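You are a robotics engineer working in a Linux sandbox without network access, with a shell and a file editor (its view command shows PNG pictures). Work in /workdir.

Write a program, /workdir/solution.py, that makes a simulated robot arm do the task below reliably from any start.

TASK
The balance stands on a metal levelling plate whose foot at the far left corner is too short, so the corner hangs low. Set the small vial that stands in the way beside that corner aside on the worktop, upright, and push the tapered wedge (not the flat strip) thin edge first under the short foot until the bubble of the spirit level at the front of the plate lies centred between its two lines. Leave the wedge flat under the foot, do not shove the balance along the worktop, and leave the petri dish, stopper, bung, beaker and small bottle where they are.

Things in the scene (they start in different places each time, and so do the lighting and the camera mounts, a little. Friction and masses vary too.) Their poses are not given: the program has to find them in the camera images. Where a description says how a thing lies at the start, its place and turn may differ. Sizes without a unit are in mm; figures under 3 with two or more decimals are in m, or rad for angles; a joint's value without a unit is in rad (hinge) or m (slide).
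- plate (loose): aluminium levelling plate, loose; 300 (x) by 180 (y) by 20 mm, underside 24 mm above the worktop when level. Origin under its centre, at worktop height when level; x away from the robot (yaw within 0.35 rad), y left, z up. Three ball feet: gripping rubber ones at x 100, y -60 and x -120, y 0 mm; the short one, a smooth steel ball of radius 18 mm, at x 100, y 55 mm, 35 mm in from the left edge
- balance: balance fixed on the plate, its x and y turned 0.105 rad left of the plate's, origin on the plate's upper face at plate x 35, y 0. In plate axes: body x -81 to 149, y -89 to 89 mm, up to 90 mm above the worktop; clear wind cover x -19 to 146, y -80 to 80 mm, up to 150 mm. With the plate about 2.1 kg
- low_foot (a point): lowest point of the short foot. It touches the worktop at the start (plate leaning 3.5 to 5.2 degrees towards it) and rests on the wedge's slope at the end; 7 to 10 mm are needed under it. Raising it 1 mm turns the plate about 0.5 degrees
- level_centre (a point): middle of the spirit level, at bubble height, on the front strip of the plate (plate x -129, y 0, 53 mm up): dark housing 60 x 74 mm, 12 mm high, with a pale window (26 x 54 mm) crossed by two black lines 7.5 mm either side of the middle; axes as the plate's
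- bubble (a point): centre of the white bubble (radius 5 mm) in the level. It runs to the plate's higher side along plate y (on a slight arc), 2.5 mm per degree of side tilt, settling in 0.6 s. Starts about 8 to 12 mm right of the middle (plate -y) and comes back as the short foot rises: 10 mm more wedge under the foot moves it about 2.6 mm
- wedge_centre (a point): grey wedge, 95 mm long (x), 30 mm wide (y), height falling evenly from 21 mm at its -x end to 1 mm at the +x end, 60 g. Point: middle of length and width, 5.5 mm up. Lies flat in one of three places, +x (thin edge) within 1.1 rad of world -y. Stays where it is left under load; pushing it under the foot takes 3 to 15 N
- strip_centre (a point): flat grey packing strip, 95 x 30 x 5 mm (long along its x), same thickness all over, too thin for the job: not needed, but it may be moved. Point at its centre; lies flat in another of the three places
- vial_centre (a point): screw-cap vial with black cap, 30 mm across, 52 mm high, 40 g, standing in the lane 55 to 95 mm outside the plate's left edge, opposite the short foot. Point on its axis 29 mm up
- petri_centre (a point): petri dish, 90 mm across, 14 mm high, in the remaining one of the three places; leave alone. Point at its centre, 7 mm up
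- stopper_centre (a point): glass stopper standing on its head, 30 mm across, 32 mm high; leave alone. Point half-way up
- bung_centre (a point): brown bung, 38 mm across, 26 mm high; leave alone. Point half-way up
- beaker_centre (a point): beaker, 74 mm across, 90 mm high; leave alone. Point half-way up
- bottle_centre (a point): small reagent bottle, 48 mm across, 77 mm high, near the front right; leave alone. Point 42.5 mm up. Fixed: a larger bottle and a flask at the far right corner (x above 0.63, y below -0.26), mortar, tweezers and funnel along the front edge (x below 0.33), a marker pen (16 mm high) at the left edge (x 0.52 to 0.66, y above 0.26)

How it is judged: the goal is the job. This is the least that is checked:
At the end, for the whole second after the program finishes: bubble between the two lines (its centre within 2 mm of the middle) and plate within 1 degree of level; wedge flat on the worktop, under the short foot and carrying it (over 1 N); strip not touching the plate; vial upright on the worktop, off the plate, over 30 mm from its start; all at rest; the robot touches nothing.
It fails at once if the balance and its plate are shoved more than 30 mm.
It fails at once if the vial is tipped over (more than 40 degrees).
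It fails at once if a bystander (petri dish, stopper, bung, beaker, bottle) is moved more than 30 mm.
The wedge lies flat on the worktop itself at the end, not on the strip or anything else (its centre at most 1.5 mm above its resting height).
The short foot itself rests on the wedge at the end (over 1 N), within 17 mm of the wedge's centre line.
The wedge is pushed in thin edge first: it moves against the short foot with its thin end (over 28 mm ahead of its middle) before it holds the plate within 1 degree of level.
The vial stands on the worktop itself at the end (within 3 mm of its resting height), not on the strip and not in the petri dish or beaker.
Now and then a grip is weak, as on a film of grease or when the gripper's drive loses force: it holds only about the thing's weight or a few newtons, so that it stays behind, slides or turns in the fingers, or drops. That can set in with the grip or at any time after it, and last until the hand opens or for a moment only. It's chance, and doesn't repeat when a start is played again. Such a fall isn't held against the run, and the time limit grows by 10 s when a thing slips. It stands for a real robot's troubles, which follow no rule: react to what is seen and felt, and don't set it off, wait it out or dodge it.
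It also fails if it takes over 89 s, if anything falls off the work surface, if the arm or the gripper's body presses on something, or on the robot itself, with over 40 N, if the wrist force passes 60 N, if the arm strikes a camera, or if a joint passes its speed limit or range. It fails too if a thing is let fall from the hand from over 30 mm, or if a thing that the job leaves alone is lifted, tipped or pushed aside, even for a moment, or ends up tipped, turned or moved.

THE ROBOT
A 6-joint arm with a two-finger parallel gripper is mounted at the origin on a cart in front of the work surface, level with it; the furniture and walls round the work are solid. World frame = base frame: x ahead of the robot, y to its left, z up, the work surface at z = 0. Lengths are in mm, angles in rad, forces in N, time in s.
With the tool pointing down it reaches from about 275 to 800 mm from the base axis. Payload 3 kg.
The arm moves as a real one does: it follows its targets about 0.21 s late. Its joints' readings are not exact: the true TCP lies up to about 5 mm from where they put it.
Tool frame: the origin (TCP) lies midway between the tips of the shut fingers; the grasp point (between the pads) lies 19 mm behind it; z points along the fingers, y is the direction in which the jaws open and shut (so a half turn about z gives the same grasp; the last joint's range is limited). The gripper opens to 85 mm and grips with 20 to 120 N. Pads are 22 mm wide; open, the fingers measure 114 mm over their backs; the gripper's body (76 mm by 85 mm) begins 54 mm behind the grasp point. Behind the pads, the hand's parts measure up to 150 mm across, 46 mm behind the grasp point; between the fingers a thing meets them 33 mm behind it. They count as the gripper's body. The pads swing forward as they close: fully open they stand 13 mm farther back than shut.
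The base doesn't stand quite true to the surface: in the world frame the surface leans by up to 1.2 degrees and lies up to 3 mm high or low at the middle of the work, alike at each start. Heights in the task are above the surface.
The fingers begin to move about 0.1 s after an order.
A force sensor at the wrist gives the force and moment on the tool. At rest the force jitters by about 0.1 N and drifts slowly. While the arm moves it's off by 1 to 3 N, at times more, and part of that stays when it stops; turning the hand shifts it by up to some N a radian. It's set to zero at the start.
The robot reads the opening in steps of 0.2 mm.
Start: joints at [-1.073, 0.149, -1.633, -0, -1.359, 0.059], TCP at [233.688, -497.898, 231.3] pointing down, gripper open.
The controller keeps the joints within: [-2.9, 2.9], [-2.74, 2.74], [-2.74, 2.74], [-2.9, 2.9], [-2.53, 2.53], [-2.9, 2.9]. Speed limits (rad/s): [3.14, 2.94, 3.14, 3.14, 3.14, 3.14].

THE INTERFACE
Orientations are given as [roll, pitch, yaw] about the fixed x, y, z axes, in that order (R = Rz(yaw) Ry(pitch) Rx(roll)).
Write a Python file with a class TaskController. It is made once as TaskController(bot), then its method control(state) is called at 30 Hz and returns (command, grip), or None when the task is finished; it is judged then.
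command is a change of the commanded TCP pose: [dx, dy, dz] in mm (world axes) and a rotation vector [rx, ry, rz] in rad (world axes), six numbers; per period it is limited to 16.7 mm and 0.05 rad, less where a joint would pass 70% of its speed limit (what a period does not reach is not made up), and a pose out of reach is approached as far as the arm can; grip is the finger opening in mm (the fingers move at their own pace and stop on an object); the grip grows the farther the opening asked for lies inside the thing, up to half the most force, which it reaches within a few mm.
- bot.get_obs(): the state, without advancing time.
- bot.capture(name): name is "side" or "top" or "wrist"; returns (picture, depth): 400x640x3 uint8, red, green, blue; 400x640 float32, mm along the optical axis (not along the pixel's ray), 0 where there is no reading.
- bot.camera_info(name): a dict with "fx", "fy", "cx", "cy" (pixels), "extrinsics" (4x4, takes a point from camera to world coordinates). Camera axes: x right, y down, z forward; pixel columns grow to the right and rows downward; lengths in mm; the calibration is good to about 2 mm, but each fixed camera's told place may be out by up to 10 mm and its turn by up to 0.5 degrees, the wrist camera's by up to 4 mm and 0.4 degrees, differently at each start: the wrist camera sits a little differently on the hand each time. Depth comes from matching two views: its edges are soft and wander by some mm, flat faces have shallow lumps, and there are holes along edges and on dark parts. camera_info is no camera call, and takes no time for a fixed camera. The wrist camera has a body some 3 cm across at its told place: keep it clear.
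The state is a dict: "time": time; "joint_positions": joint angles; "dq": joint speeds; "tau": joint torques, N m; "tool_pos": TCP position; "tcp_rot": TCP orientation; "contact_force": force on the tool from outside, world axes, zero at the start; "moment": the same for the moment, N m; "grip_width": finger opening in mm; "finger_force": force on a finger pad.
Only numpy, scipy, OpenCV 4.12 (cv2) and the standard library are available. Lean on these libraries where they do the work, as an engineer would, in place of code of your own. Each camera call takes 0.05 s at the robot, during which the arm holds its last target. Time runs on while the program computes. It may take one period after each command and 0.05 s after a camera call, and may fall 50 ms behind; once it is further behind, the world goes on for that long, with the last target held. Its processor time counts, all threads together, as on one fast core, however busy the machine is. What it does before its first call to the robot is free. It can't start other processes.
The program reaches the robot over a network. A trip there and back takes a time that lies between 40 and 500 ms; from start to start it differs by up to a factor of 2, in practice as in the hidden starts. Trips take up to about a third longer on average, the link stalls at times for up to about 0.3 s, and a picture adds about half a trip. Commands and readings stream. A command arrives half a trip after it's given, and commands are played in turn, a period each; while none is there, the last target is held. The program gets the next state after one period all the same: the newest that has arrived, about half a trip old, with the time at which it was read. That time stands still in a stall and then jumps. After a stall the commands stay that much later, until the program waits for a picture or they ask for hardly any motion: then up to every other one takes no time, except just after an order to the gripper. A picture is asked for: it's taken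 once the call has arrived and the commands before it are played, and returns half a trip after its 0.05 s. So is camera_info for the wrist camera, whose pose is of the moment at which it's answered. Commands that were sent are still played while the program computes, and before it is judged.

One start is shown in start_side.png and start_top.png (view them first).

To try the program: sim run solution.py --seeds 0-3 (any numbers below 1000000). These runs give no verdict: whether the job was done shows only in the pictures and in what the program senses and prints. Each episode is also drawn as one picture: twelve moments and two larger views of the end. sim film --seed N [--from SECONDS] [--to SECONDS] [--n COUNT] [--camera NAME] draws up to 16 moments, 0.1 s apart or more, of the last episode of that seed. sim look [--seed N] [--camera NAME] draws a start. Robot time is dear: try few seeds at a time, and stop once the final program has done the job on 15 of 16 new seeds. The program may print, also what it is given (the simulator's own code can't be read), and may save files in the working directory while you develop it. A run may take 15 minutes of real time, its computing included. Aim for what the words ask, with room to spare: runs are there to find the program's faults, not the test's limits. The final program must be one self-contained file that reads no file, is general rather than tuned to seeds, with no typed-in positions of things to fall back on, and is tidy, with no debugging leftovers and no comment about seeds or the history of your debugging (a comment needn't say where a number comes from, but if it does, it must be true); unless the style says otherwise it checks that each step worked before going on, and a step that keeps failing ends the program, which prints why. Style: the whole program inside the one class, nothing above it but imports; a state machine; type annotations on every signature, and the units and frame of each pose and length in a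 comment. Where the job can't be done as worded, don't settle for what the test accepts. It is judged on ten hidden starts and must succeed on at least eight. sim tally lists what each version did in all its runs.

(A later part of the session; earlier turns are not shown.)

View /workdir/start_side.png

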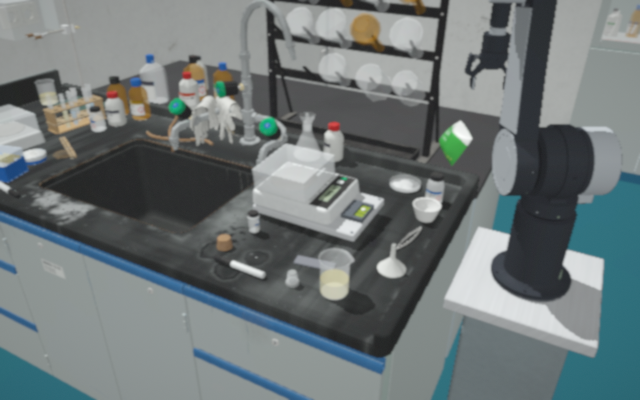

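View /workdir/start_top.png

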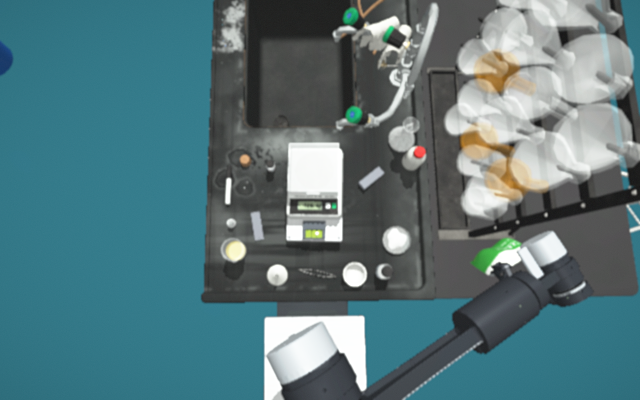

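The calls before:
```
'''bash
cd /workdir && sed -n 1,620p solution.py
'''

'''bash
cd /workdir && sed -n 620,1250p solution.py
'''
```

```text
import itertools
from operator import itemgetter
from typing import Any, Callable, Generator, Iterable, NamedTuple, Optional

import cv2
import numpy as np
from scipy import ndimage, optimize, sparse, special
from scipy.sparse.csgraph import dijkstra
from scipy.spatial.transform import Rotation


class TaskController:
    """Levels the balance: sets the vial aside, lays the wedge in the lane and pushes it under the short foot.

    Units: mm, rad, N and s throughout.
    Frames:
      world  the robot's base frame.
      bench  the world frame, tipped and raised so that the worktop is z = 0. The default below.
      plate  as in the task: x away from the robot, y left, origin under the plate's centre.
      wedge  origin under its middle, x towards the thin edge, z up.
      tool   origin at the TCP, z along the fingers, y across the jaws, the wrist camera on the +x side.
    A "pose" is [x, y, z, yaw, tilt, roll] of the TCP in the bench frame: tilt = roll = 0 points straight
    down, and a positive tilt leans the hand over to its camera side.
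    A "place" is [x, y, heading] of a thing lying on the worktop, in the bench frame.

    Each state is a generator that yields once per control period and returns the name of the next state.
    """

    Steps = Generator[None, None, Any]

    class Setback(Exception):
        """A step did not work; the message says how."""

    class View(NamedTuple):
        """One picture with its depth."""
        colour: np.ndarray      # red, green, blue per pixel
        points: np.ndarray      # per pixel, mm, bench frame
        valid: np.ndarray       # per pixel: has a depth and is not the hand
        smooth: np.ndarray      # per pixel: valid and not on a depth edge
        lens: np.ndarray        # 3x3 camera matrix, pixels
        origin: np.ndarray      # camera centre, mm, bench frame
        axes: np.ndarray        # 3x3, camera frame to bench frame

    class Grasp(NamedTuple):
        """A way to hold the wedge by its two sides."""
        cost: float             # mm of clearance that it is worth giving up to avoid this grasp
        along: float            # x of the TCP, mm, wedge frame
        height: float           # z of the TCP, mm, wedge frame
        yaw: float              # of the hand, rad, wedge frame
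        tilt: float             # rad

    RATE = 30.0                                         # control periods per s
    TIME_LIMIT = 89.0                                   # s

    # Plate and balance: mm, plate frame.
    BALANCE = np.array([[[-150, -90, 24], [150, 90, 44]],       # plate (low corner, high corner)
                        [[-146, -37, 44], [-81, 37, 56]],       # spirit level
                        [[-81, -89, 44], [149, 89, 90]],        # body
                        [[-19, -80, 90], [146, 80, 150]]], float)   # wind cover
    RUBBER_FEET = np.array([[100.0, -60.0, 0.0], [-120.0, 0.0, 0.0]])
    SHORT_FOOT = np.array([100.0, 55.0, 0.0])
    FOOT_RADIUS = 18.0
    LEVEL = np.array([-129.0, 0.0, 53.0])
    LANE_VIEW = np.array([30.0, 200.0, 0.0])            # the camera stands over this point to see the lane
    START_LEAN = np.radians(4.35)                       # rad, middle of the range given
    BUBBLE_PER_LIFT = 1.245                             # mm of bubble travel per mm under the short foot
    START_BUBBLE_PER_LIFT = 1.1                         # the same, on average from the start to level
    PLATE_GIVE = 2.0                                    # mm that the foot yields before it climbs the thin edge
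    BUBBLE_GOAL = 0.7                                   # mm off the middle that counts as centred
    BUBBLE_FAIR = 1.1                                   # mm off that is left if too far in, or if time is short

    # Wedge (mm, wedge frame) and vial (mm).
    WEDGE_HALF = np.array([47.5, 15.0])                 # half length, half width
    WEDGE_MID_HEIGHT = 11.0
    WEDGE_SLOPE = 20.0 / 95.0
    WEDGE_MASS_X = -14.4
    VIAL_RADIUS = 15.0
    VIAL_TOP = (47.0, 64.0)                             # heights at which its cap may be seen

    # Hand: mm, tool frame.
    PAD_HALF_WIDTH, PAD_ROUNDING = 11.0, 7.0            # the corners at the tips are rounded
    PAD_CORNER_Z = -19.0                                # where the camera sees the fully open pads end
    CAMERA = np.array([72.0, 12.0, -143.5])             # nominal place of the wrist camera
    OPEN, OPEN_WIDE, PINCH, PUSH_OPENING = 43.0, 50.0, 20.0, 10.0   # finger openings
    HELD = 25.0                                         # opening above which a 30 mm thing is in the hand
    LEAN_AWAY = 0.3                                     # rad of tilt that keeps the hand off the balance

    # Arm: link lengths in mm, found by fitting its reported TCP to its reported joint angles.
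    SHOULDER_Z, SHOULDER_Y, UPPER_ARM, FOREARM, WRIST_Y, WRIST_TO_TCP = 283.0, 18.1, 376.8, 504.3, -50.4, 318.6
    LAST_JOINT_LIMIT = 2.78                             # rad, with a margin

    # Motion.
    TRAVEL_Z = 190.0                                    # mm, TCP height for travel and pictures
    VIEW_RANGE = np.array([[400.0, -270.0], [740.0, 280.0]])    # mm, x and y of the camera: in reach, off the rack
    FAST, BRISK, SLOW = 380.0, 160.0, 60.0              # mm/s
    TURN_SPEED = 1.3                                    # rad/s
    BUMP_FORCE, TOUCH_FORCE, RAKE_FORCE = 28.0, 4.0, 7.0    # N

    # Map of the worktop: mm, bench frame.
    MAP_LOW = np.array([200.0, -480.0])
    MAP_SHAPE = (140, 180)
    CELL = 5.0
    MAP_LAYERS = 110
    LOW_THING = 23.0                                    # only the wrist camera resolves things lower than this
    OVERHANG_Z = 200.0                                  # what is seen above this does not reach down to the bench
    AMPLE = 14.0                                        # clearance beyond which more does not count

    def __init__(self, bot: Any) -> None:
        self.bot = bot
        self.state: dict = {}
        self.bench = (Rotation.identity(), np.zeros(3))     # bench frame in the world: rotation, origin (mm)
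        self.lane_bench = self.bench                        # the same, as measured at the lane
        self.sent = (Rotation.identity(), np.zeros(3))      # TCP last commanded: rotation, position (mm, world)
        self.pose = np.zeros(6)                             # pose wanted now
        self.opening = 85.0                                 # finger opening wanted now, mm
        self.release_opening = self.OPEN                    # finger opening to let go with, mm
        self.held: Optional[str] = None                     # name of the thing in the hand
        self.mount = (np.eye(3), self.CAMERA)               # wrist camera in the tool frame: axes, centre (mm)
        self.wrist_lens = np.eye(3)

        self.plate = np.zeros(3)                            # place of the plate
        self.lean = self.START_LEAN                         # rad about the line through the rubber feet
        self.plate_frame = (np.eye(3), np.zeros(3))         # plate frame in the bench frame: axes, origin (mm)
        self.bubble = 0.0                                   # mm off the middle, along plate y
        self.foot_gap = 0.0                                 # mm needed under the short foot in all
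        self.top_points = np.zeros((0, 3))                  # mm, bench frame as the top camera has it
        self.top_plate = np.zeros(3)                        # place of the plate as the top camera has it
        self.vial = np.zeros(2)                             # x, y in mm
        self.vial_start: Optional[np.ndarray] = None        # x, y in mm
        self.wedge = np.zeros(3)                            # place of the wedge
        self.wedge_hints: list[np.ndarray] = []             # x, y in mm where it may be, likeliest first
        self.pushed_to: Optional[np.ndarray] = None         # pose at which the pushing fingers meet the wedge

        self.cells = self.MAP_LOW + (np.moveaxis(np.indices(self.MAP_SHAPE), 0, -1) + 0.5) * self.CELL
        self.heights = np.zeros(self.MAP_SHAPE)             # mm, of all things but the balance
        self.seen = np.zeros(self.MAP_SHAPE, bool)          # by the wrist camera
        self.bare = np.zeros(self.MAP_SHAPE, bool)          # seen to be empty worktop
        self.overhang = np.zeros((self.MAP_LAYERS, *self.MAP_SHAPE), bool)
        self.gaps = np.zeros(self.overhang.shape, np.float32)   # mm sideways to the nearest thing, per height

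        self.hands = {w: self._hand_points(w) for w in (self.OPEN, self.OPEN_WIDE, self.PUSH_OPENING, 30.0, 0.0)}
        self.grasps = self._list_grasps()

        # state: (its steps, how often it may be entered, the state that follows a setback)
        self.states: dict[str, tuple[Callable[[], TaskController.Steps], int, str]] = {
            "survey": (self._survey, 3, "survey"),
            "measure_plate": (self._measure_plate, 3, "measure_plate"),
            "move_vial": (self._move_vial, 4, "check_vial"),
            "check_vial": (self._check_vial, 6, "check_vial"),
            "find_wedge": (self._find_wedge, 9, "find_wedge"),
            "carry_wedge": (self._carry_wedge, 7, "find_wedge"),
            "shift_wedge": (self._shift_wedge, 4, "find_wedge"),
            "rake_wedge": (self._rake_wedge, 3, "find_wedge"),
            "push_wedge": (self._push_wedge, 5, "check_level"),
            "pull_wedge": (self._pull_wedge, 2, "check_level"),
            "check_level": (self._check_level, 8, "check_level"),
        }
        self.steps = self._run()

    # ------------------------------------------------------------------ state machine

    def control(self, state: dict) -> Optional[tuple[np.ndarray, float]]:
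        """Advances the state machine by one period and commands the pose that it wants."""
        self.state = state
        try:
            next(self.steps)
        except StopIteration:
            return None
        turn = self.bench[0] * self._rotation(self.pose)
        position = self.bench[0].apply(self.pose[:3]) + self.bench[1]
        command = np.r_[position - self.sent[1], (turn * self.sent[0].inv()).as_rotvec()]
        self.sent = (turn, position)
        return command, self.opening

    def _run(self) -> Steps:
        """Goes from state to state. A state entered too often, or a setback that keeps coming, ends the run."""
        self._restart_from_reading()
        name, entries, setbacks = "survey", [], []
        while name != "done":
            steps, allowed, after_setback = self.states[name]
            entries.append(name)
            if entries.count(name) > allowed:
                print(f"giving up: {name} has not worked in {allowed} tries")
                return
            try:
                name = yield from steps()
            except self.Setback as setback:
                print(f"{self.state['time']:.1f} s, {name}: {setback}")
                setbacks.append((name, str(setback)))
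                yield from self._withdraw()
                if setbacks.count(setbacks[-1]) >= 4:
                    print(f"giving up: {setback}")
                    return
                name = after_setback
        print(f"done at {self.state['time']:.1f} s: the bubble is {self.bubble:+.2f} mm off the middle")

    def _survey(self) -> Steps:
        """Calibrates the wrist camera, and finds the plate and the wedge roughly with the top camera."""
        yield
        self._calibrate_wrist_camera()
        info = self.bot.camera_info("top")
        frame = np.asarray(info["extrinsics"])
        view = self._make_view(*self.bot.capture("top"), self._lens(info), frame[:3, 3], frame[:3, :3], 30.0)
        points = view.points[view.smooth]
        # The arm, still at its start, is left out: it is what stands high over the line from base to TCP.
        across_arm = np.cross([0, 0, 1], self.pose[:3]) / np.hypot(*self.pose[:2])
        points = points[self._in_map(points) & ((points[:, 2] < 100) | (np.abs(points @ across_arm) > 170))]
        turn, origin = self._fit_worktop(points, self.VIEW_RANGE.mean(axis=0), 300.0)
        self.top_points = turn.inv().apply(points - origin)
        self._locate_cover(self.top_points)
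        self.top_plate = self.plate.copy()
        beside = self.top_points[~self._over_plate(self.top_points, 4.0)]
        self.wedge_hints = [place[:2] for place in self._match_wedge(beside, 600.0)[:1]]
        return "measure_plate"

    def _measure_plate(self) -> Steps:
        """Reads the level, measures the plate with the wrist camera and maps what stands around it."""
        self.opening = self.OPEN_WIDE
        front = yield from self._look(self._from_plate(self.LEVEL), self._lane_yaw())
        centre, self.bubble = self._read_level(front)
        self.foot_gap = -self.bubble / self.START_BUBBLE_PER_LIFT
        self._update_lean()
        self._set_plate(self.plate + np.r_[(centre - self._from_plate(self.LEVEL))[:2], 0])
        lane = yield from self._look_at_lane()
        self._fit_left_edge(lane)

        shift = np.r_[(self.plate - self.top_plate)[:2], 0]
        self._map_top_view(self.top_points + shift)
        self._map_wrist_view(front)
        self._map_wrist_view(lane)
        self.wedge_hints = [hint + shift[:2] for hint in self.wedge_hints]
        self.vial = self._locate_vial(lane, self._from_plate(self.SHORT_FOOT + [0, 110, 0])[:2])
        self.vial_start = self.vial.copy()
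        return "move_vial"

    def _move_vial(self) -> Steps:
        """Carries the vial aside just above the worktop, so that it stays standing if it slips."""
        self._clear_map(np.linalg.norm(self.cells - self.vial, axis=-1) < 36)
        pick, put = self._plan_vial()
        yield from self._grip("vial", pick, self.OPEN_WIDE)
        yield from self._move([self._raised(pick, 6)], self.SLOW)
        self.vial = self.vial + (put - pick)[:2]
        yield from self._move([self._raised(put, 6)], 90.0)
        yield from self._set_down(put)
        yield from self._withdraw()
        return "check_vial"

    def _check_vial(self) -> Steps:
        """Checks that the vial stands upright and out of the way."""
        view = yield from self._look_at_lane()
        self.vial = self._locate_vial(view, self.vial)
        self._map_wrist_view(view)
        aside = self._off_lane(self.vial) > 66 and np.linalg.norm(self.vial - self.vial_start) > 40
        return "find_wedge" if aside else "move_vial"

    def _find_wedge(self) -> Steps:
        """Measures the wedge from above: where it is thought to be, else beside and in front of the plate."""
        self.opening = self.OPEN
        self.pushed_to = None
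        around = [self._from_plate(np.array([x, y, 0.0]))[:2] for x, y in ((20, -150), (20, 150), (-130, 0))]
        for spot in self.wedge_hints[:2] + around:
            yaw = self._lane_yaw() if self._to_place(self.plate, spot)[1] > 0 else self.plate[2]
            view = yield from self._look(np.clip(spot + 20 * self._direction(yaw), *self.VIEW_RANGE), yaw)
< truncated lines 264-361 >
...e_bench(self.lane_bench)
        hold = self._pushed(self.pushed_to, 14) + [0, 0, -1.5, 0, 0.15, 0]
        yield from self._grip("wedge", hold, self.OPEN)
        try:
            yield from self._move([self._raised(self._pushed(hold, self._travel_to_level() - 12), 1.5)], 25.0)
            yield from self._settle()
        finally:
            self.pushed_to = self._pushed(self.pushed_to, self._advance_from(hold))
        yield from self._withdraw()
        return "check_level"

    def _check_level(self) -> Steps:
        """Reads the bubble and decides what the wedge still needs."""
        view = yield from self._look(self._from_plate(self.LEVEL), self._lane_yaw(), fit_worktop=False)
        _, self.bubble = self._read_level(view)
        self._update_lean()
        time_for_more = self.state["time"] < self.TIME_LIMIT - 12
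        if (-self.BUBBLE_GOAL if time_for_more else -self.BUBBLE_FAIR) <= self.bubble <= self.BUBBLE_FAIR:
            return "done"
        if self.pushed_to is None or self.bubble < -5.0:
            return "find_wedge"
        return "push_wedge" if self.bubble < 0 else "pull_wedge"

    # ------------------------------------------------------------------ motion

    def _reading(self) -> np.ndarray:
        """The pose that the robot reports."""
        return self._bench_pose(Rotation.from_euler("xyz", self.state["tcp_rot"]), self.state["tool_pos"])

    def _bench_pose(self, turn: Rotation, position: np.ndarray) -> np.ndarray:
        """Pose of a TCP given in the world frame (mm), with its yaw in the same turn as the wanted pose."""
        roll, tilt, yaw = (self.bench[0].inv() * turn).as_euler("xyz")
        yaw = self.pose[3] + self._wrap(yaw - self.pose[3])
        return np.r_[self.bench[0].inv().apply(position - self.bench[1]), yaw, tilt, self._wrap(roll - np.pi)]

    def _restart_from_reading(self) -> None:
        """Takes the reported TCP as the commanded one."""
        self.sent = (Rotation.from_euler("xyz", self.state["tcp_rot"]), np.array(self.state["tool_pos"], float))
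        self.pose = self._reading()

    def _use_bench(self, bench: tuple[Rotation, np.ndarray]) -> None:
        """Switches to another measurement of the bench frame without moving the arm."""
        self.bench = bench
        self.pose = self._bench_pose(*self.sent)

    def _move(self, poses: Iterable[np.ndarray], speed: float, guarded: bool = True) -> Steps:
        """Runs through the poses at a speed in mm/s, watching for a bump and for the loss of what is held."""
        path = np.array([self.pose, *poses])
        legs = np.diff(path, axis=0)
        durations = np.maximum(np.linalg.norm(legs[:, :3], axis=1) / speed,
                               np.linalg.norm(legs[:, 3:], axis=1) / self.TURN_SPEED)
        times = np.r_[0, np.cumsum(durations + 1e-6)] * self.RATE
        blend = int(np.clip(times[-1] / 2, 1, 5 if speed > self.SLOW else 2))   # periods to round a corner
        ticks = np.arange(1 - blend, np.ceil(times[-1]) + blend + 1)
        samples = np.column_stack([np.interp(ticks, times, column) for column in path.T])
        most_force = max(self.BUMP_FORCE, np.linalg.norm(self.state["contact_force"]) + 12)
        for self.pose in ndimage.uniform_filter1d(samples, 2 * blend + 1, axis=0, mode="nearest"):
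            yield
            if guarded and np.linalg.norm(self.state["contact_force"]) > most_force:
                yield from self._move([self._reading()], self.FAST, guarded=False)
                raise self.Setback("the hand met an obstacle")
            if guarded:
                self._check_hold()

    def _settle(self, tolerance: float = 2.5) -> Steps:
        """Waits until the arm is at rest within a tolerance (mm) of the wanted pose, or has stopped short."""
        for waited in range(int(2.0 * self.RATE)):
            error = np.linalg.norm((self._reading() - self.pose)[:3])
            if np.abs(self.state["dq"]).max() < 0.03 and error < (tolerance if waited < self.RATE else 4.0):
                return
            yield
        if error > 4.0 and np.linalg.norm(self.state["contact_force"]) < 6.0:
            self._restart_from_reading()
            raise self.Setback("the arm did not reach its target")

    def _lower(self, height: float, lead: float = 2.7) -> Steps:
        """Feels its way down to a TCP height in mm, and returns whether it touched something on the way.

        The command leads the reported height by `lead` mm at most, which bounds the force whatever the delay."""
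        resting_force = self.state["contact_force"][2]
        for _ in range(int((3 + self.pose[2] - height) * self.RATE)):
            reached = self._reading()[2]
            if self.state["contact_force"][2] - resting_force > self.TOUCH_FORCE:
                self.pose = self._raised(self.pose, reached + 0.3 - self.pose[2])
                return True
            if self.pose[2] <= height + 0.01:
                break
            wanted = max(height, min(self.pose[2], max(self.pose[2] - 0.6, reached - lead)))
            self.pose = self._raised(self.pose, wanted - self.pose[2])
            yield
        return False

    def _approach(self, pose: np.ndarray, vertical: bool = False) -> Steps:
        """Comes down from travel height to a pose, along the fingers or vertically at the last."""
        hover, near = self._approach_poses(pose)
        if vertical:
            near = self._raised(pose, 40)
        yield from self._move([hover, near], self.FAST)
        yield from self._move([pose], 100.0)
        yield from self._settle()

    def _grip(self, thing: str, pose: np.ndarray, opening: float) -> Steps:
        """Takes hold of a 30 mm wide thing at a pose, coming with the fingers open this far (mm)."""
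        self.opening = self.release_opening = opening
        yield from self._approach(self._raised(pose, 3))
        if (yield from self._lower(pose[2])):
            raise self.Setback("the fingers came down on something")
        yield from self._settle(1.5)
        self.opening = self.PINCH
        for _ in range(int(1.5 * self.RATE)):
            yield
            if self.state["grip_width"] < self.HELD or self.state["finger_force"] > 15:
                break
        if not self.HELD < self.state["grip_width"] < opening - 4:
            raise self.Setback(f"the fingers did not close on the {thing}")
        self.held = thing

    def _check_hold(self) -> None:
        """Raises a setback if the fingers have closed on nothing, and notes where that happened."""
        if self.held and self.state["grip_width"] < self.HELD:
            thing, self.held = self.held, None
            if thing == "wedge":
                self.wedge_hints[0] = self._reading()[:2]
            raise self.Setback(f"the {thing} slipped out of the fingers")

    def _slide(self, poses: list[np.ndarray], place: np.ndarray) -> Steps:
        """Takes the held wedge through the poses just off the worktop, low enough to be at a place under the plate."""
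        points = self._wedge_points(place)
        points[:, 2] = self.WEDGE_MID_HEIGHT - self.WEDGE_SLOPE * self._to_place(place, points[:, :2])[:, 0]
        headroom = self.BALANCE[0, 0, 2] - self._to_plate(points[self._over_plate(points, 8.0)])[:, 2]
        lift = np.clip(headroom.min(initial=np.inf) - 1, 2.0, 6.0)
        yield from self._move([self._raised(poses[0], lift)], 25.0)
        yield from self._move([self._raised(pose, lift) for pose in poses[1:]], self.SLOW)

    def _set_down(self, pose: np.ndarray) -> Steps:
        """Lowers what is held until it touches the worktop, which it should at about the given pose."""
        yield from self._settle()
        yield from self._lower(pose[2] + 1.0)

    def _withdraw(self) -> Steps:
        """Lets go of anything that is held and rises to travel height."""
        if self.held and self.pose[2] > 25:
            yield from self._lower(0.0)
        self.held = None
        if self.opening == self.PINCH:
            self.opening = max(self.release_opening, self.state["grip_width"] + 12)
            for _ in range(int(1.5 * self.RATE)):
                yield
                if self.state["grip_width"] > self.opening - 5:
                    break
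        if self.pose[2] < self.TRAVEL_Z - 10:
            hover, near = self._approach_poses(self.pose)
            yield from self._move([near], self.BRISK, guarded=False)
            yield from self._move([hover], self.FAST, guarded=False)

    # ------------------------------------------------------------------ cameras

    def _look(self, spot: np.ndarray, yaw: float, fit_worktop: bool = True) -> Steps:
        """Puts the wrist camera over a spot (x, y in mm) with the hand at a yaw, and returns its view."""
        pose = np.array([spot[0], spot[1], self.TRAVEL_Z, yaw, 0.0, 0.0])
        pose[:2] -= self._rotation(pose).apply(self.CAMERA)[:2]
        yield from self._move([pose], self.FAST)
        yield from self._settle()
        pictures = self.bot.capture("wrist")
        self.state = self.bot.get_obs()
        view = self._wrist_view(*pictures)
        if fit_worktop:
            turn, origin = self._fit_worktop(view.points[view.smooth], view.origin[:2], 200.0)
            self._use_bench((self.bench[0] * turn, self.bench[0].apply(origin) + self.bench[1]))
            view = self._wrist_view(*pictures)
        return view

    def _look_at_lane(self) -> Steps:
        """Returns a view of the plate's left edge and the worktop beside it."""
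        view = yield from self._look(self._from_plate(self.LANE_VIEW), self._lane_yaw())
        self.lane_bench = self.bench
        return view

    def _wrist_view(self, colour: np.ndarray, depth: np.ndarray) -> View:
        """The view in a wrist picture taken at the reported pose."""
        pose = self._reading()
        axes = self._rotation(pose).as_matrix()
        view = self._make_view(colour, depth, self.wrist_lens, pose[:3] + axes @ self.mount[1],
                               axes @ self.mount[0], 14.0)
        scene = ~ndimage.maximum_filter((view.points[..., 2] > pose[2] - 12) & view.valid, 7)
        return view._replace(valid=view.valid & scene, smooth=view.smooth & scene)

    def _make_view(self, colour: np.ndarray, depth: np.ndarray, lens: np.ndarray, origin: np.ndarray,
                   axes: np.ndarray, edge: float) -> View:
        """Turns depth into points; a step of more than `edge` mm between neighbours is a depth edge."""
        rows, columns = np.indices(depth.shape, np.float32)
        rays = np.dstack([columns, rows, np.ones_like(rows)])
        points = cv2.transform(rays * depth[..., None], np.c_[axes @ np.linalg.inv(lens), origin])
        step = cv2.morphologyEx(cv2.medianBlur(depth, 3), cv2.MORPH_GRADIENT, np.ones((3, 3), np.uint8))
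        return self.View(colour, points, depth > 0, (depth > 0) & (step < edge), lens, origin, axes)

    @staticmethod
    def _lens(info: dict) -> np.ndarray:
        """Camera matrix, pixels."""
        return np.array([[info["fx"], 0, info["cx"]], [0, info["fy"], info["cy"]], [0, 0, 1.0]])

    def _calibrate_wrist_camera(self) -> None:
        """Corrects the camera's told place on the hand by where it sees the open pads. Mm, tool frame."""
        info = self.bot.camera_info("wrist")
        frame = np.asarray(info["extrinsics"])
        tool = Rotation.from_euler("xyz", self.state["tcp_rot"]).as_matrix()
        axes, told = tool.T @ frame[:3, :3], tool.T @ (frame[:3, 3] - self.state["tool_pos"])
        self.wrist_lens = self._lens(info)
        view = self._make_view(*self.bot.capture("wrist"), self.wrist_lens, told, axes, np.inf)
        points = view.points[view.valid & (view.points[..., 2] < 40) & (view.points[..., 0] < 30)]
        corners = []
        for side in (1, -1):
            x, y, z = (points * [1, side, 1]).T
            mid_pad = (-45 < z) & (z < -25) & (np.abs(x) < 18)
            face = y[mid_pad & (np.abs(x) < 5) & (np.abs(y - self.state["grip_width"] / 2) < 7)]
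            if len(face) < 30:
                raise self.Setback("the wrist camera does not see the pads")
            face_y = np.percentile(face, 30)
            flank_x = np.median(x[mid_pad & (face_y + 2 < y) & (y < face_y + 5)])
            on_flank = told + (points - told) * ((flank_x - told[0]) / (x - told[0]))[:, None]
            outline = (np.abs(side * on_flank[:, 1] - face_y - 3) < 2) & (np.abs(on_flank[:, 2] + 10) < 20)
            corners.append([flank_x, side * face_y, np.percentile(on_flank[outline, 2], 99)])
        error = np.mean(corners, axis=0) - [self.PAD_HALF_WIDTH, 0, self.PAD_CORNER_Z]
        if not np.all(np.abs(error) < 7):
            raise self.Setback("the wrist camera sees the pads far from where they are")
        self.mount = (axes, told - error)

    # ------------------------------------------------------------------ perception

    def _fit_worktop(self, points: np.ndarray, spot: np.ndarray, radius: float) -> tuple[Rotation, np.ndarray]:
        """Worktop frame (rotation, origin in mm) in the points' frame, from those within a radius of a spot."""
        points = points[::3]
        points = points[(np.linalg.norm(points[:, :2] - spot, axis=1) < radius) & (np.abs(points[:, 2]) < 30)]
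        if len(points) < 500:
            raise self.Setback("too little of the worktop is in view")
        terms = np.c_[points[:, :2], np.ones(len(points))]
        plane = np.array([0, 0, np.median(points[:, 2])])
        for band in (10.0, 5.0, 3.0, 2.0, 1.5, 1.5):
            near = np.abs(points[:, 2] - terms @ plane) < band
            plane = np.linalg.lstsq(terms[near], points[near, 2], rcond=None)[0]
        turn = Rotation.from_rotvec([plane[1], -plane[0], 0])
        return turn, np.r_[spot, plane @ np.r_[spot, 1]] - turn.apply(np.r_[spot, 0])

    def _locate_cover(self, points: np.ndarray) -> None:
        """Places the plate by the flat top of the wind cover."""
        low, high = self.BALANCE[-1]
        top = points[np.abs(points[:, 2] - high[2] + 3) < 13]
        filled = np.zeros(self.MAP_SHAPE, bool)
        filled[self._cell(top)] = True
        labels, _ = ndimage.label(ndimage.binary_opening(ndimage.binary_closing(filled), iterations=2))
        sizes = np.bincount(labels.ravel(), minlength=2)[1:] * self.CELL ** 2
        if sizes.max() < 0.6 * np.prod((high - low)[:2]):
            raise self.Setback("the top camera does not see the balance")
        cover = top[labels[self._cell(top)] == np.argmax(sizes) + 1]
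        centre, _, angle = cv2.minAreaRect(cover[:, :2].astype(np.float32))
        yaw = self._wrap(4 * np.radians(angle)) / 4
        for _ in range(2):                                  # the plate's front strip gives a better direction
            x, y = self._to_place(np.array([*centre, yaw]), points[:, :2]).T
            strip = (-220 < x) & (x < -150) & (np.abs(y) < 108) & (28 < points[:, 2]) & (points[:, 2] < 62)
            if strip.sum() < 200:
```

```text
            if strip.sum() < 200:
                raise self.Setback("the top camera does not see the front of the plate")
            cover_lean = 100 * self.lean                    # mm to the left, as its top is 100 mm higher
            middle = np.mean(np.percentile(y[strip], [5, 95])) + cover_lean
            yaw += np.arctan2(middle, x[strip].mean()) - np.pi
        self._set_plate(np.array([0, 0, self._wrap(yaw)]))
        offset = self._from_plate(np.r_[(low + high)[:2] / 2, high[2]])[:2]
        self._set_plate(np.r_[centre - offset, self.plate[2]])

    def _fit_left_edge(self, view: View) -> None:
        """Turns and shifts the plate so that its left side lies where it is seen; the level keeps its x."""
        for band in (14.0, 5.0):
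            x, y, z = self._to_plate(view.points[view.valid & (np.abs(view.points[..., 2] - 28) < 20)]).T
            side = (np.abs(x) < 135) & (np.abs(y - 90) < band) & (27 < z) & (z < 40)
            if side.sum() < 100:
                raise self.Setback("the plate's left edge is not in view")
            x, y = x[side], y[side]
            dx, dy, x0, y0 = cv2.fitLine(np.c_[x, y].astype(np.float32), cv2.DIST_L1, 0, 0.01, 0.001).ravel()
            level = self._from_plate(np.array([self.LEVEL[0], y0 + (self.LEVEL[0] - x0) * dy / dx - 90, 0]))
            self._set_plate(self.plate + [0, 0, np.arctan(dy / dx)])
            self._set_plate(self.plate + np.r_[(level - self._from_plate(self.LEVEL * [1, 1, 0]))[:2], 0])

    def _read_level(self, view: View) -> tuple[np.ndarray, float]:
        """The middle of the level (mm, bench frame) and the bubble's offset from it (mm along plate y)."""
        step = 0.4
        x, y = np.meshgrid(np.arange(-45, 45, step), np.arange(-60, 60, step), indexing="ij")
        rays = (self._from_plate(self.LEVEL + np.dstack([x, y, 0 * x])) - view.origin) @ view.axes @ view.lens.T
        pixels = (rays[..., :2] / rays[..., 2:]).astype(np.float32)
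        _, green, blue = cv2.split(cv2.remap(view.colour.astype(np.float32) + 1, pixels, None, cv2.INTER_CUBIC))
        green = np.maximum(green, 1)
        whiteness = blue / green                            # about 1 but for the yellow-green window
        labels, _ = ndimage.label(ndimage.binary_closing(whiteness < 0.8, iterations=4))
        sizes = np.bincount(labels.ravel(), minlength=2)[1:] * step ** 2
        window = ndimage.binary_fill_holes(labels == np.argmin(np.abs(sizes - 1300)) + 1)
        if not 1000 < window.sum() * step ** 2 < 1800:
            raise self.Setback("the level's window is not in view")
        window_x, window_y = x[window].mean(), y[window].mean()

        beside_bubble = np.abs(np.abs(x[:, 0] - window_x) - 8.5) < 2
        thin_dark = ndimage.black_tophat(np.log(green[beside_bubble]), (1, 9))    # lines, but not shadows
        ridges = ndimage.gaussian_filter1d(np.median(thin_dark, axis=0), 1.5)
        middles = window_y + np.arange(-3, 3, 0.05)
        middle = middles[np.argmax(np.interp(middles - 7.5, y[0], ridges) + np.interp(middles + 7.5, y[0], ridges))]

        track = (np.abs(x - window_x) < 8) & (np.abs(y - window_y) < 23)
        bubble = track & (whiteness > np.mean(np.percentile(whiteness[track], [40, 97])))
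        if not 40 < bubble.sum() * step ** 2 < 130:
            raise self.Setback("the bubble is not in view")
        return self._from_plate(self.LEVEL + [window_x, middle, 0]), float(y[bubble].mean() - middle)

    def _locate_vial(self, view: View, expected: np.ndarray) -> np.ndarray:
        """The x, y (mm) of the upright vial's cap that is nearest to where it is expected."""
        height = view.points[..., 2]
        labels, _ = ndimage.label(ndimage.binary_closing(view.valid & (height > 40), iterations=2))
        caps = []
        for index, window in enumerate(ndimage.find_objects(labels), 1):
            points = view.points[window][(labels[window] == index) & view.valid[window]]
            if len(points) < 150 or not self.VIAL_TOP[0] < np.percentile(points[:, 2], 90) < self.VIAL_TOP[1]:
                continue
            cap = points[points[:, 2] > np.percentile(points[:, 2], 90) - 3, :2]
            centre, radius = cv2.minEnclosingCircle(cap.astype(np.float32))
            if 9 < radius < self.VIAL_RADIUS + 4:
                caps.append(np.array(centre))
        if not caps:
            raise self.Setback("no upright vial is in view")
        return caps[np.argmin(np.linalg.norm(caps - expected, axis=1))]

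    def _wedge_height(self, local: np.ndarray, softness: float) -> np.ndarray:
        """Height (mm) over points x, y of the wedge frame, with the edges blurred by some mm."""
        inside = special.expit((self.WEDGE_HALF - np.abs(local)) / softness).prod(axis=-1)
        return inside * (self.WEDGE_MID_HEIGHT - self.WEDGE_SLOPE * local[..., 0])

    def _wedge_errors(self, place: np.ndarray, points: np.ndarray, softness: float) -> np.ndarray:
        """How far (mm) the points lie below the top of a wedge at a place, or below the worktop around it."""
        return self._wedge_height(self._to_place(place, points[:, :2]), softness) - points[:, 2]

    def _match_wedge(self, points: np.ndarray, floor: float) -> list[np.ndarray]:
        """Rough places that fit the wedge's shape, best first; the plate may hide part of it.

        A place scores the squared height that it explains over the squared error that it leaves plus a floor
        for the camera's noise, all in mm^2 summed over map cells."""
        mean, _, seen = self._raster(points)
        may_hide = self._over_plate(np.dstack([self.cells, np.zeros(self.MAP_SHAPE)]), 25.0)
        weight = np.select([seen, may_hide], [1.0, 0.0], 0.15).astype(np.float32)
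        height = np.clip(mean, -10, 30).astype(np.float32)
        offsets = np.moveaxis(np.indices((25, 25)) - 12, 0, -1) * self.CELL
        headings = np.linspace(-np.pi, np.pi, 32, endpoint=False)
        scores = []
        for heading in headings:
            local = self._to_place(np.array([0, 0, heading]), offsets)
            shape = self._wedge_height(local, 1.5)
            around = np.all(np.abs(local) < self.WEDGE_HALF + 10, axis=-1).astype(float)
            explained = cv2.filter2D(weight, -1, shape ** 2)
            misfit = explained - 2 * cv2.filter2D(height, -1, shape) + cv2.filter2D(height ** 2, -1, around)
            scores.append(explained / (misfit + floor))
        best, which = np.max(scores, axis=0), np.argmax(scores, axis=0)
        peaks = np.argwhere((best == ndimage.maximum_filter(best, 7)) & (best > 2.2))
        peaks = peaks[np.argsort(-best[tuple(peaks.T)])[:5]]
        return [np.r_[self.cells[i, j], headings[which[i, j]]] for i, j in peaks]

    def _locate_wedge(self, view: View) -> Optional[np.ndarray]:
        """The wedge's place in a wrist view. Its slope tells it from the flat strip."""
        points = view.points[view.smooth & (view.points[..., 2] < 60)][::2]
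        on_plate = self._over_plate(points, 4.0) & (self._to_plate(points)[:, 2] > self.BALANCE[0, 0, 2] - 5)
        points = points[self._in_map(points) & ~on_plate]
        for place in self._match_wedge(points, 40.0):
            near = points[np.all(np.abs(self._to_place(place, points[:, :2])) < self.WEDGE_HALF + 12, axis=1)]
            for softness in (2.0, 0.8):
                place = optimize.least_squares(self._wedge_errors, place, args=(near, softness), loss="soft_l1",
                                               x_scale=[1, 1, 0.02], max_nfev=12).x
            local = self._to_place(place, near[:, :2])
            face = np.all(np.abs(local) < self.WEDGE_HALF - 3, axis=1)
            if face.sum() < 60:
                continue
            slope = -np.polyfit(local[face, 0], near[face, 2], 1)[0]
            misfit = np.median(np.abs(self._wedge_errors(place, near[face], 0.1)))
            if abs(slope / self.WEDGE_SLOPE - 1) < 0.4 and misfit < 1.5:
                return place
        return None

    # ------------------------------------------------------------------ map and clearances

    def _in_map(self, points: np.ndarray) -> np.ndarray:
        """Which points (mm) lie over the map."""
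        index = (points[:, :2] - self.MAP_LOW) / self.CELL
        return np.all((index >= 0) & (index < self.MAP_SHAPE), axis=1)

    def _cell(self, points: np.ndarray) -> tuple[np.ndarray, ...]:
        """Map indices of points (mm)."""
        index = ((points[..., :2] - self.MAP_LOW) / self.CELL).astype(int)
        return tuple(np.clip(index, 0, np.subtract(self.MAP_SHAPE, 1)).T)

    def _raster(self, points: np.ndarray) -> tuple[np.ndarray, np.ndarray, np.ndarray]:
        """Per map cell: the mean and the greatest height of the points (mm), and whether there are any."""
        points = points[self._in_map(points)]
        index = np.ravel_multi_index(self._cell(points), self.MAP_SHAPE)
        count = np.bincount(index, minlength=self.heights.size)
        mean = np.bincount(index, points[:, 2], self.heights.size) / np.maximum(count, 1)
        top = np.zeros(self.heights.size)
        np.maximum.at(top, index, points[:, 2].astype(float))
        return mean.reshape(self.MAP_SHAPE), top.reshape(self.MAP_SHAPE), count.reshape(self.MAP_SHAPE) > 0

    def _over_plate(self, points: np.ndarray, margin: float) -> np.ndarray:
        """Which points (mm) lie within the plate's outline grown by a margin (mm)."""
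        return np.all(np.abs(self._to_plate(points)[..., :2]) < self.BALANCE[0, 1, :2] + margin, axis=-1)

    def _map_top_view(self, points: np.ndarray) -> None:
        """Enters the tall things and the overhanging ones."""
        points = points[(points[:, 2] > self.LOW_THING) & ~self._over_plate(points, 14.0)]
        self.heights = self._raster(points[points[:, 2] < self.OVERHANG_Z])[1]
        high = points[(points[:, 2] >= self.OVERHANG_Z) & (points[:, 2] < self.MAP_LAYERS * self.CELL)]
        self.overhang[((high[:, 2] / self.CELL).astype(int), *self._cell(high))] = True
        self.overhang = ndimage.maximum_filter1d(self.overhang, 15, axis=0)

    def _map_wrist_view(self, view: View) -> None:
        """Enters a wrist view: it replaces what is known of low things and adds to the tall ones."""
        points = view.points[view.smooth][::2]
        near = np.linalg.norm(points[:, :2] - view.origin[:2], axis=1) < 280
        mean, top, seen = self._raster(points[near & ~self._over_plate(points, 7.0)])
        top[mean < 3.0] = 0
        self.heights = np.where(seen & (self.heights <= self.LOW_THING), top, np.maximum(self.heights, top))
        self.seen |= seen
        self.bare = np.where(seen, np.abs(mean) < 3.0, self.bare) & (self.heights == 0)

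    def _clear_map(self, cells: np.ndarray) -> None:
        """Takes the thing that is about to be moved off the map, and works the gaps out afresh."""
        self.heights[cells] = 0
        self.seen |= cells
        self.bare |= cells
        for layer in range(self.MAP_LAYERS):
            blocked = self.overhang[layer] | (self.heights > max(0, layer * self.CELL - 6))
            self.gaps[layer] = self._distance_from(blocked)

    def _distance_from(self, blocked: np.ndarray) -> np.ndarray:
        """Per map cell, mm to the nearest blocked one."""
        return np.minimum(cv2.distanceTransform(np.uint8(~blocked), cv2.DIST_L2, 5), 100) * self.CELL - self.CELL

    def _gap_to_things(self, points: np.ndarray) -> float:
        """Least distance (mm) from the points to anything but the balance and the worktop."""
        layer = np.clip((points[:, 2] / self.CELL).astype(int), 0, self.MAP_LAYERS - 1)
        return float(self.gaps[(layer, *self._cell(points))].min())

    def _clearance(self, points: np.ndarray) -> float:
        """Least distance (mm) from the points to anything but the worktop; negative inside the balance."""
        local = self._to_plate(points[points[:, 2] < 190])[:, None]
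        beyond = np.maximum(self.BALANCE[:, 0] - local, local - self.BALANCE[:, 1])
        distance = np.linalg.norm(np.maximum(beyond, 0), axis=-1) + np.minimum(beyond.max(axis=-1), 0)
        return min(float(distance.min(initial=np.inf)), self._gap_to_things(points))

    def _approach_clearance(self, pose: np.ndarray, opening: float, needed: float) -> float:
        """Least clearance (mm) of the hand on its way to a pose. Stops early once it is less than needed."""
        hover, near = self._approach_poses(pose)
        least = np.inf
        for step in (pose, near, *np.linspace(near, hover, 4)[1:]):
            least = min(least, self._clearance(self._placed(self.hands[opening], step)))
            if least < needed:
                break
        return least

    @staticmethod
    def _box_points(low: Iterable[float], high: Iterable[float], spacing: float) -> np.ndarray:
        """Points on the faces of a box with the given corners, at most `spacing` mm apart."""
        lines = [np.linspace(a, b, int(np.ceil((b - a) / spacing)) + 1) for a, b in zip(low, high)]
        points = np.array(list(itertools.product(*lines)))
        return points[np.any((points == points[0]) | (points == points[-1]), axis=1)]

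    def _hand_points(self, opening: float) -> np.ndarray:
        """Points (mm, tool frame) on a hull of the hand, its camera and the wrist, at a finger opening."""
        half, back = opening / 2, 13 * (opening / 85) ** 3
        links = max(62.0, 52 + opening / 4)
        ring = self._direction(np.arange(16) * np.pi / 8).T
        return np.vstack([
            self._box_points((-11, half, -42 - back), (11, half + 14, -back), 11),          # fingers
            self._box_points((-11, -half - 14, -42 - back), (11, -half, -back), 11),
            self._box_points((-15, -half - 34, -64), (15, half + 34, -42 - back), 15),      # their links
            self._box_points((-18, -links, -105), (18, links, -66), 20),
            self._box_points((-27, -40, -95), (27, 40, -73), 20),                           # palm
            self._box_points((38, -8, -180), self.CAMERA + 20, 20),                         # camera
            *(np.c_[ring * (38, 43), np.full(16, -z)] for z in range(95, 170, 15)),         # body
            *(np.c_[ring * 47, np.full(16, -z)] for z in range(170, 380, 25))])             # wrist

    def _wedge_points(self, place: np.ndarray) -> np.ndarray:
        """Points (mm) on the wedge's underside."""
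        local = np.array(list(itertools.product(np.linspace(-1, 1, 9), (-1, 0, 1)))) * self.WEDGE_HALF
        return Rotation.from_euler("z", place[2]).apply(np.c_[local, np.zeros(len(local))]) + [*place[:2], 0]

    def _loaded_hand(self, grasp: Grasp) -> np.ndarray:
        """Points (mm, tool frame) on the hand and on the wedge in it."""
        pose = self._grasp_pose(grasp, np.zeros(3))
        wedge = self._rotation(pose).inv().apply(self._wedge_points(np.zeros(3)) - pose[:3])
        return np.vstack([self.hands[30.0], wedge])

    # ------------------------------------------------------------------ planning
< truncated lines 234-343 >
...self._can_grasp(grasp, self.wedge, 5.0)]
        if not holds:
            return None
        upright = [grasp for grasp in self.grasps
                   if grasp.tilt == 0 and -20 < grasp.along < 0 and self._plan_lane(grasp) is not None]
        outward = self._outward(self.wedge)
        moves = np.array(list(itertools.product(range(0, 101, 20), (0, -35, 35, -70, 70), (0, -0.5, 0.5, -1, 1))))
        moves = moves[np.argsort(np.abs(moves) @ [1, 1, 50])][1:]   # mm outwards, mm aside, rad; least first
        for grasp in holds[:3]:
            pick, load = self._grasp_pose(grasp, self.wedge), self._loaded_hand(grasp)
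            for out, aside, turn in moves:
                drawn = self.wedge + np.r_[out * outward, 0]
                end = drawn + [-aside * outward[1], aside * outward[0], turn]
                if (self._clearance(self._wedge_points(drawn) + [0, 0, 35]) < 5
                        or not any(self._can_grasp(other, end, 10.0) for other in upright)):
                    continue
                poses = [pick, self._grasp_pose(grasp, drawn), self._grasp_pose(grasp, end)]
                poses[2][3] = pick[3] + turn
                way = np.vstack([np.linspace(poses[0], poses[1], 5), np.linspace(poses[1], poses[2], 5)])
                if self._can_grasp(grasp, end, 5.0) and all(
                        self._gap_to_things(self._placed(load, pose)) >= 4
                        and self._clearance(self._placed(self.hands[30.0], pose)) >= 4 for pose in way):
                    return poses, end
        return None

    def _can_grasp(self, grasp: Grasp, place: np.ndarray, margin: float) -> bool:
        """Whether the hand gets to a wedge at a place with a clearance in mm."""
        pose = self._grasp_pose(grasp, place)
        return self._approach_clearance(pose, self.OPEN, margin) >= margin and self._reachable(pose)

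    def _plan_rake(self) -> tuple[np.ndarray, np.ndarray]:
        """The pose at which the shut fingertips rest on the wedge, and how far (x, y in mm) they can drag it."""
        outward = self._outward(self.wedge)
        bearing = np.arctan2(outward[1], outward[0])
        x, y = np.array(list(itertools.product(np.linspace(-10, 10, 9), np.linspace(-7, 7, 5)))).T
        beyond_flat = np.maximum(np.abs(x) - self.PAD_HALF_WIDTH + self.PAD_ROUNDING, 0)
        tip_face = np.c_[x, y, np.sqrt(self.PAD_ROUNDING ** 2 - beyond_flat ** 2) - self.PAD_ROUNDING]
        presses = []
        for along, across, turn, tilt in itertools.product(
                range(-40, 50, 6), (-14, -7, 0, 7, 14), (0, -0.2, 0.2), (0, 0.15, 0.25, 0.35, 0.45)):
            tip = self.wedge[:2] + Rotation.from_euler("z", self.wedge[2]).apply([along, across, 0])[:2]
            pose = np.array([*tip, 0, self._unwound(tip, bearing + turn), tilt, 0])
            face = self._placed(tip_face, pose)
            local = self._to_place(self.wedge, face[:, :2])
            rest = self._wedge_height(local, 0.1) - face[:, 2]      # TCP height at which each point touches
            well_on = np.all(np.abs(local) < self.WEDGE_HALF - 3, axis=1) & (rest > rest.max() - 0.5)
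            if well_on.sum() >= 2 and rest.max() + face[:, 2].min() > 2.2:
                pose = self._raised(pose, rest.max())
                room = self._clearance(self._placed(self.hands[0.0], pose))
                presses.append((min(room, 8.0) + min(pose[2], 6.0) / 2 - 4 * tilt - abs(turn) - abs(across) / 10, pose))
        best, best_score = None, 0.0
        for merit, pose in sorted(presses, key=itemgetter(0), reverse=True)[:40]:
            if self._approach_clearance(pose, 0.0, 2.0) < 2.0 or not self._reachable(pose):
                continue
            for slant in (0, -0.5, 0.5, -0.9, 0.9):
                for distance in range(8, 65, 8):
                    drag = distance * self._direction(bearing + slant)
                    end = pose + np.r_[drag, 0, 0, 0, 0]
                    if (self._approach_clearance(end, 0.0, 2.0) < 2.0
                            or self._gap_to_things(self._wedge_points(self.wedge + np.r_[drag, 0])) < 4):
                        break
                    score = min(drag @ outward, 50) + 3 * merit - distance / 20
                    if score > best_score:
                        best, best_score = (pose, drag), score
            if best_score > 45 + 3 * merit:
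                break
        if best is None:
            raise self.Setback("the wedge lies where the hand cannot get at it")
        return best

    def _plan_route(self, start: np.ndarray, goal: np.ndarray, load: np.ndarray) -> np.ndarray:
        """Poses from over the start to over the goal that keep the load low and over bare worktop if they can,
        so that a wedge that slips lands flat and in the open."""
        ground = np.where(self.seen, self.heights, np.maximum(self.heights, 16.0))
        for low, high in self.BALANCE:
            local = self._to_plate(np.dstack([self.cells, np.full(self.MAP_SHAPE, high[2])]))[..., :2]
            inside = np.all((low[:2] < local) & (local < high[:2]), axis=-1)
            ground[inside] = np.maximum(ground[inside], high[2])
        ground, cells = ndimage.maximum_filter(ground, 7)[::2, ::2], self.cells[::2, ::2]

        # Least TCP height over each cell for each of some yaws, and what a step through there costs.
        yaws = np.linspace(start[3], goal[3], int(abs(goal[3] - start[3]) / 0.3) + 2)
        floors = []
        for yaw in yaws:
            points = self._placed(load[load[:, 2] > -170], np.r_[0, 0, 0, yaw, start[4:]])
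            index = np.round(points[:, :2] / (2 * self.CELL)).astype(int)
            reach = np.abs(index).max()
            underside = np.full((2 * reach + 1,) * 2, 1e3)
            np.minimum.at(underside, tuple((index + reach).T), points[:, 2])
            floors.append(14 - ndimage.grey_erosion(-ground, footprint=underside < 1e3, structure=-underside))
        floors = np.array(floors)
        last_joint = np.arctan2(cells[..., 1], cells[..., 0]) + 0.06 - yaws[:, None, None]
        awkward = (np.abs(last_joint) > self.LAST_JOINT_LIMIT) | (cells[..., 0] < 330) | (cells[..., 1] < -290)
        toll = 1 + (floors - floors.min()) / 20 + 100 * awkward

        nodes = np.arange(toll.size).reshape(toll.shape)
        inner = nodes[:, 1:-1, 1:-1].ravel()
        links = [(inner, inner + i * toll.shape[2] + j, np.hypot(i, j))
                 for i, j in itertools.product((-1, 0, 1), repeat=2) if i or j]
        links.append((nodes[:-1].ravel(), nodes[1:].ravel(), 2.0))
        graph = sparse.csr_matrix((np.concatenate([toll.ravel()[to] * length for _, to, length in links]),
                                   (np.concatenate([link[0] for link in links]),
                                    np.concatenate([link[1] for link in links]))), shape=(toll.size,) * 2)
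        first, last = (nodes[(layer, *np.array(self._cell(pose)) // 2)] for layer, pose in ((0, start), (-1, goal)))
        before = dijkstra(graph, indices=first, return_predecessors=True)[1]
        chain = [last]
        while chain[-1] != first:
            chain.append(before[chain[-1]])
        layer, i, j = np.unravel_index(chain[::-1], toll.shape)
        route = np.c_[cells[i, j], ndimage.maximum_filter1d(floors[layer, i, j], 7), yaws[layer],
                      np.tile(start[4:], (len(i), 1))]
        route = ndimage.gaussian_filter1d(route, 1.5, axis=0, mode="nearest")
        return np.array([self._raised(start, route[0, 2] - start[2]), *route[1:-1],
                         self._raised(goal, route[-1, 2] - goal[2])])

    def _reachable(self, pose: np.ndarray) -> bool:
        """Whether the arm takes up a pose with its elbow bent and its wrist joints well inside their ranges."""
        hand = self._rotation(pose).as_matrix()
        wrist_axis = np.array([0.0, 1.0, 0.0])
        for _ in range(3):
            x, y, z = pose[:3] - self.WRIST_TO_TCP * hand[:, 2] - self.WRIST_Y * wrist_axis - [0, 0, self.SHOULDER_Z]
            span = np.sqrt(x * x + y * y + z * z)
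            if not 300 < span < self.UPPER_ARM + self.FOREARM - 10:
                return False
            base = np.arctan2(y, x) - np.arcsin(self.SHOULDER_Y / np.hypot(x, y))
            bend = np.arccos((self.FOREARM ** 2 + span ** 2 - self.UPPER_ARM ** 2) / (2 * self.FOREARM * span))
            forearm = Rotation.from_euler("ZY", [base, np.arctan2(np.hypot(x, y), z) + bend]).as_matrix()
            twist, pitch, spin = Rotation.from_matrix(forearm.T @ hand).as_euler("ZYZ")
            wrist_axis = forearm @ [-np.sin(twist), np.cos(twist), 0]
        upright = base - pose[3]                            # the last joint if the hand pointed straight down
        last_joint = upright + self._wrap(spin - np.pi - upright)
        return abs(twist) < 1.5 and 0.4 < pitch < 2.2 and max(abs(upright), abs(last_joint)) < self.LAST_JOINT_LIMIT

    def _unwound(self, spot: np.ndarray, yaw: float) -> float:
        """The same yaw, in the turn that keeps the last joint nearest its middle with the TCP at a spot (mm)."""
        bearing = np.arctan2(spot[1], spot[0])
        return bearing + self._wrap(yaw - bearing)

    # ------------------------------------------------------------------ geometry

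    def _set_plate(self, place: np.ndarray) -> None:
        """Sets the plate's place, and its frame as it leans about the line through the rubber feet."""
        hinge = self.RUBBER_FEET[1] - self.RUBBER_FEET[0]
        lean = Rotation.from_rotvec(self.lean * hinge / np.linalg.norm(hinge))
        yaw = Rotation.from_euler("z", place[2])
        origin = yaw.apply(self.RUBBER_FEET[0] - lean.apply(self.RUBBER_FEET[0])) + [*place[:2], 0]
        self.plate, self.plate_frame = place, ((yaw * lean).as_matrix(), origin)

    def _update_lean(self) -> None:
        """Takes the plate's lean from the bubble: the short foot stands 111 mm from the rubber feet's line."""
        self.lean = -self.bubble / self.START_BUBBLE_PER_LIFT / 111.0
        self._set_plate(self.plate)

    def _from_plate(self, points: np.ndarray) -> np.ndarray:
        """Plate frame to bench frame, mm."""
        return points @ self.plate_frame[0].T + self.plate_frame[1]

    def _to_plate(self, points: np.ndarray) -> np.ndarray:
        """Bench frame to plate frame, mm."""
        return (points - self.plate_frame[1]) @ self.plate_frame[0]

    def _to_place(self, place: np.ndarray, spots: np.ndarray) -> np.ndarray:
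        """Spots (x, y in mm) in the frame of a place."""
        cos, sin = self._direction(place[2])
        return (spots - place[:2]) @ np.array([[cos, -sin], [sin, cos]])

    def _lane_yaw(self) -> float:
        """Direction (rad) of the lane, from the short foot outwards."""
        return self.plate[2] + np.pi / 2

    def _foot(self) -> np.ndarray:
        """The x, y (mm) of the short foot once the plate is level."""
        return self.plate[:2] + Rotation.from_euler("z", self.plate[2]).apply(self.SHORT_FOOT)[:2]

    def _off_lane(self, spot: np.ndarray) -> float:
        """Distance (mm) of a spot from the lane's centre line, as far out as the hand works on it."""
        out, aside = self._to_place(np.r_[self._foot(), self._lane_yaw()], spot)
        return float(np.hypot(aside, max(0.0, out - 190)))

    def _outward(self, spot: np.ndarray) -> np.ndarray:
        """Unit vector x, y out of that side of the plate (left, right or front) which a spot (mm) lies at."""
        x, y = self._to_place(self.plate, spot[:2])
        return self._direction(self.plate[2] + (np.pi if -x - 150 > abs(y) - 90 else np.copysign(np.pi / 2, y)))

    def _thick_end(self, place: np.ndarray) -> np.ndarray:
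        """The x, y (mm) of the middle of the thick end of a wedge at a place."""
        return place[:2] - self.WEDGE_HALF[0] * self._direction(place[2])

    def _wedge_aims_at_foot(self) -> bool:
        """Whether the wedge lies in the lane, thin edge first and in line with the short foot."""
        ahead, aside = self._to_place(self.wedge, self._foot())
        skew = self._wrap(self.wedge[2] + np.pi - self._lane_yaw())
        return 0 < ahead < 190 and abs(aside) < max(6.0, 0.08 * ahead) and abs(skew) < 0.2

    def _push_pose(self, place: np.ndarray) -> np.ndarray:
        """The pose at which the fingertips meet the thick end of a wedge at a place, aimed at the short foot."""
        dx, dy = self._thick_end(place) - self._foot()
        yaw = np.arctan2(dy, dx)
        tip = self._thick_end(place) + self._pad_reach(np.pi / 2 - self.LEAN_AWAY) * self._direction(yaw)
        return np.array([*tip, 5.5 + self._pad_reach(self.LEAN_AWAY), yaw, self.LEAN_AWAY, 0.0])

    def _pad_reach(self, angle: float) -> float:
        """How far (mm) the pads reach past the TCP in a direction turned by an angle from tool z to tool x."""
        flat = self.PAD_HALF_WIDTH - self.PAD_ROUNDING
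        return flat * np.sin(angle) + self.PAD_ROUNDING * (1 - np.cos(angle))

    def _pushed(self, pose: np.ndarray, distance: float) -> np.ndarray:
        """A pushing pose moved towards the foot by a distance in mm."""
        return pose - np.r_[distance * self._direction(pose[3]), 0, 0, 0, 0]

    def _advance_from(self, pose: np.ndarray) -> float:
        """How far (mm) the TCP is reported to be from a pushing pose, towards the foot."""
        return float((pose - self._reading())[:2] @ self._direction(pose[3]))

    def _travel_to_level(self) -> float:
        """How much farther in (mm) the wedge must go to centre the bubble."""
        return -self.bubble / self.BUBBLE_PER_LIFT / self.WEDGE_SLOPE

    def _approach_poses(self, pose: np.ndarray) -> tuple[np.ndarray, np.ndarray]:
        """The upright pose at travel height and the pose a little way back along the fingers that lead to a pose."""
        fingers = self._rotation(pose).apply([0, 0, 1])
        hover = np.r_[pose[:2] - 130 * fingers[:2], self.TRAVEL_Z, pose[3], 0, 0]
        back = min(22 + 1.4 * pose[2], 46)                  # mm, enough to clear what the fingers straddle
        return hover, pose - np.r_[back * fingers, 0, 0, 0]

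    def _placed(self, points: np.ndarray, pose: np.ndarray) -> np.ndarray:
        """Tool frame to bench frame (mm) at a pose."""
        return points @ self._rotation(pose).as_matrix().T + pose[:3]

    @staticmethod
    def _rotation(pose: np.ndarray) -> Rotation:
        """Tool frame to bench frame."""
        return Rotation.from_euler("xyz", [np.pi + pose[5], pose[4], pose[3]])

    @staticmethod
    def _raised(pose: np.ndarray, height: float) -> np.ndarray:
        """A pose raised by a height in mm."""
        return pose + [0, 0, height, 0, 0, 0]

    @staticmethod
    def _direction(angle: float) -> np.ndarray:
        """Unit vector x, y at an angle in rad."""
        return np.array([np.cos(angle), np.sin(angle)])

    @staticmethod
    def _wrap(angle: float) -> float:
        """The same angle between -pi and pi."""
        return (angle + np.pi) % (2 * np.pi) - np.pi
```

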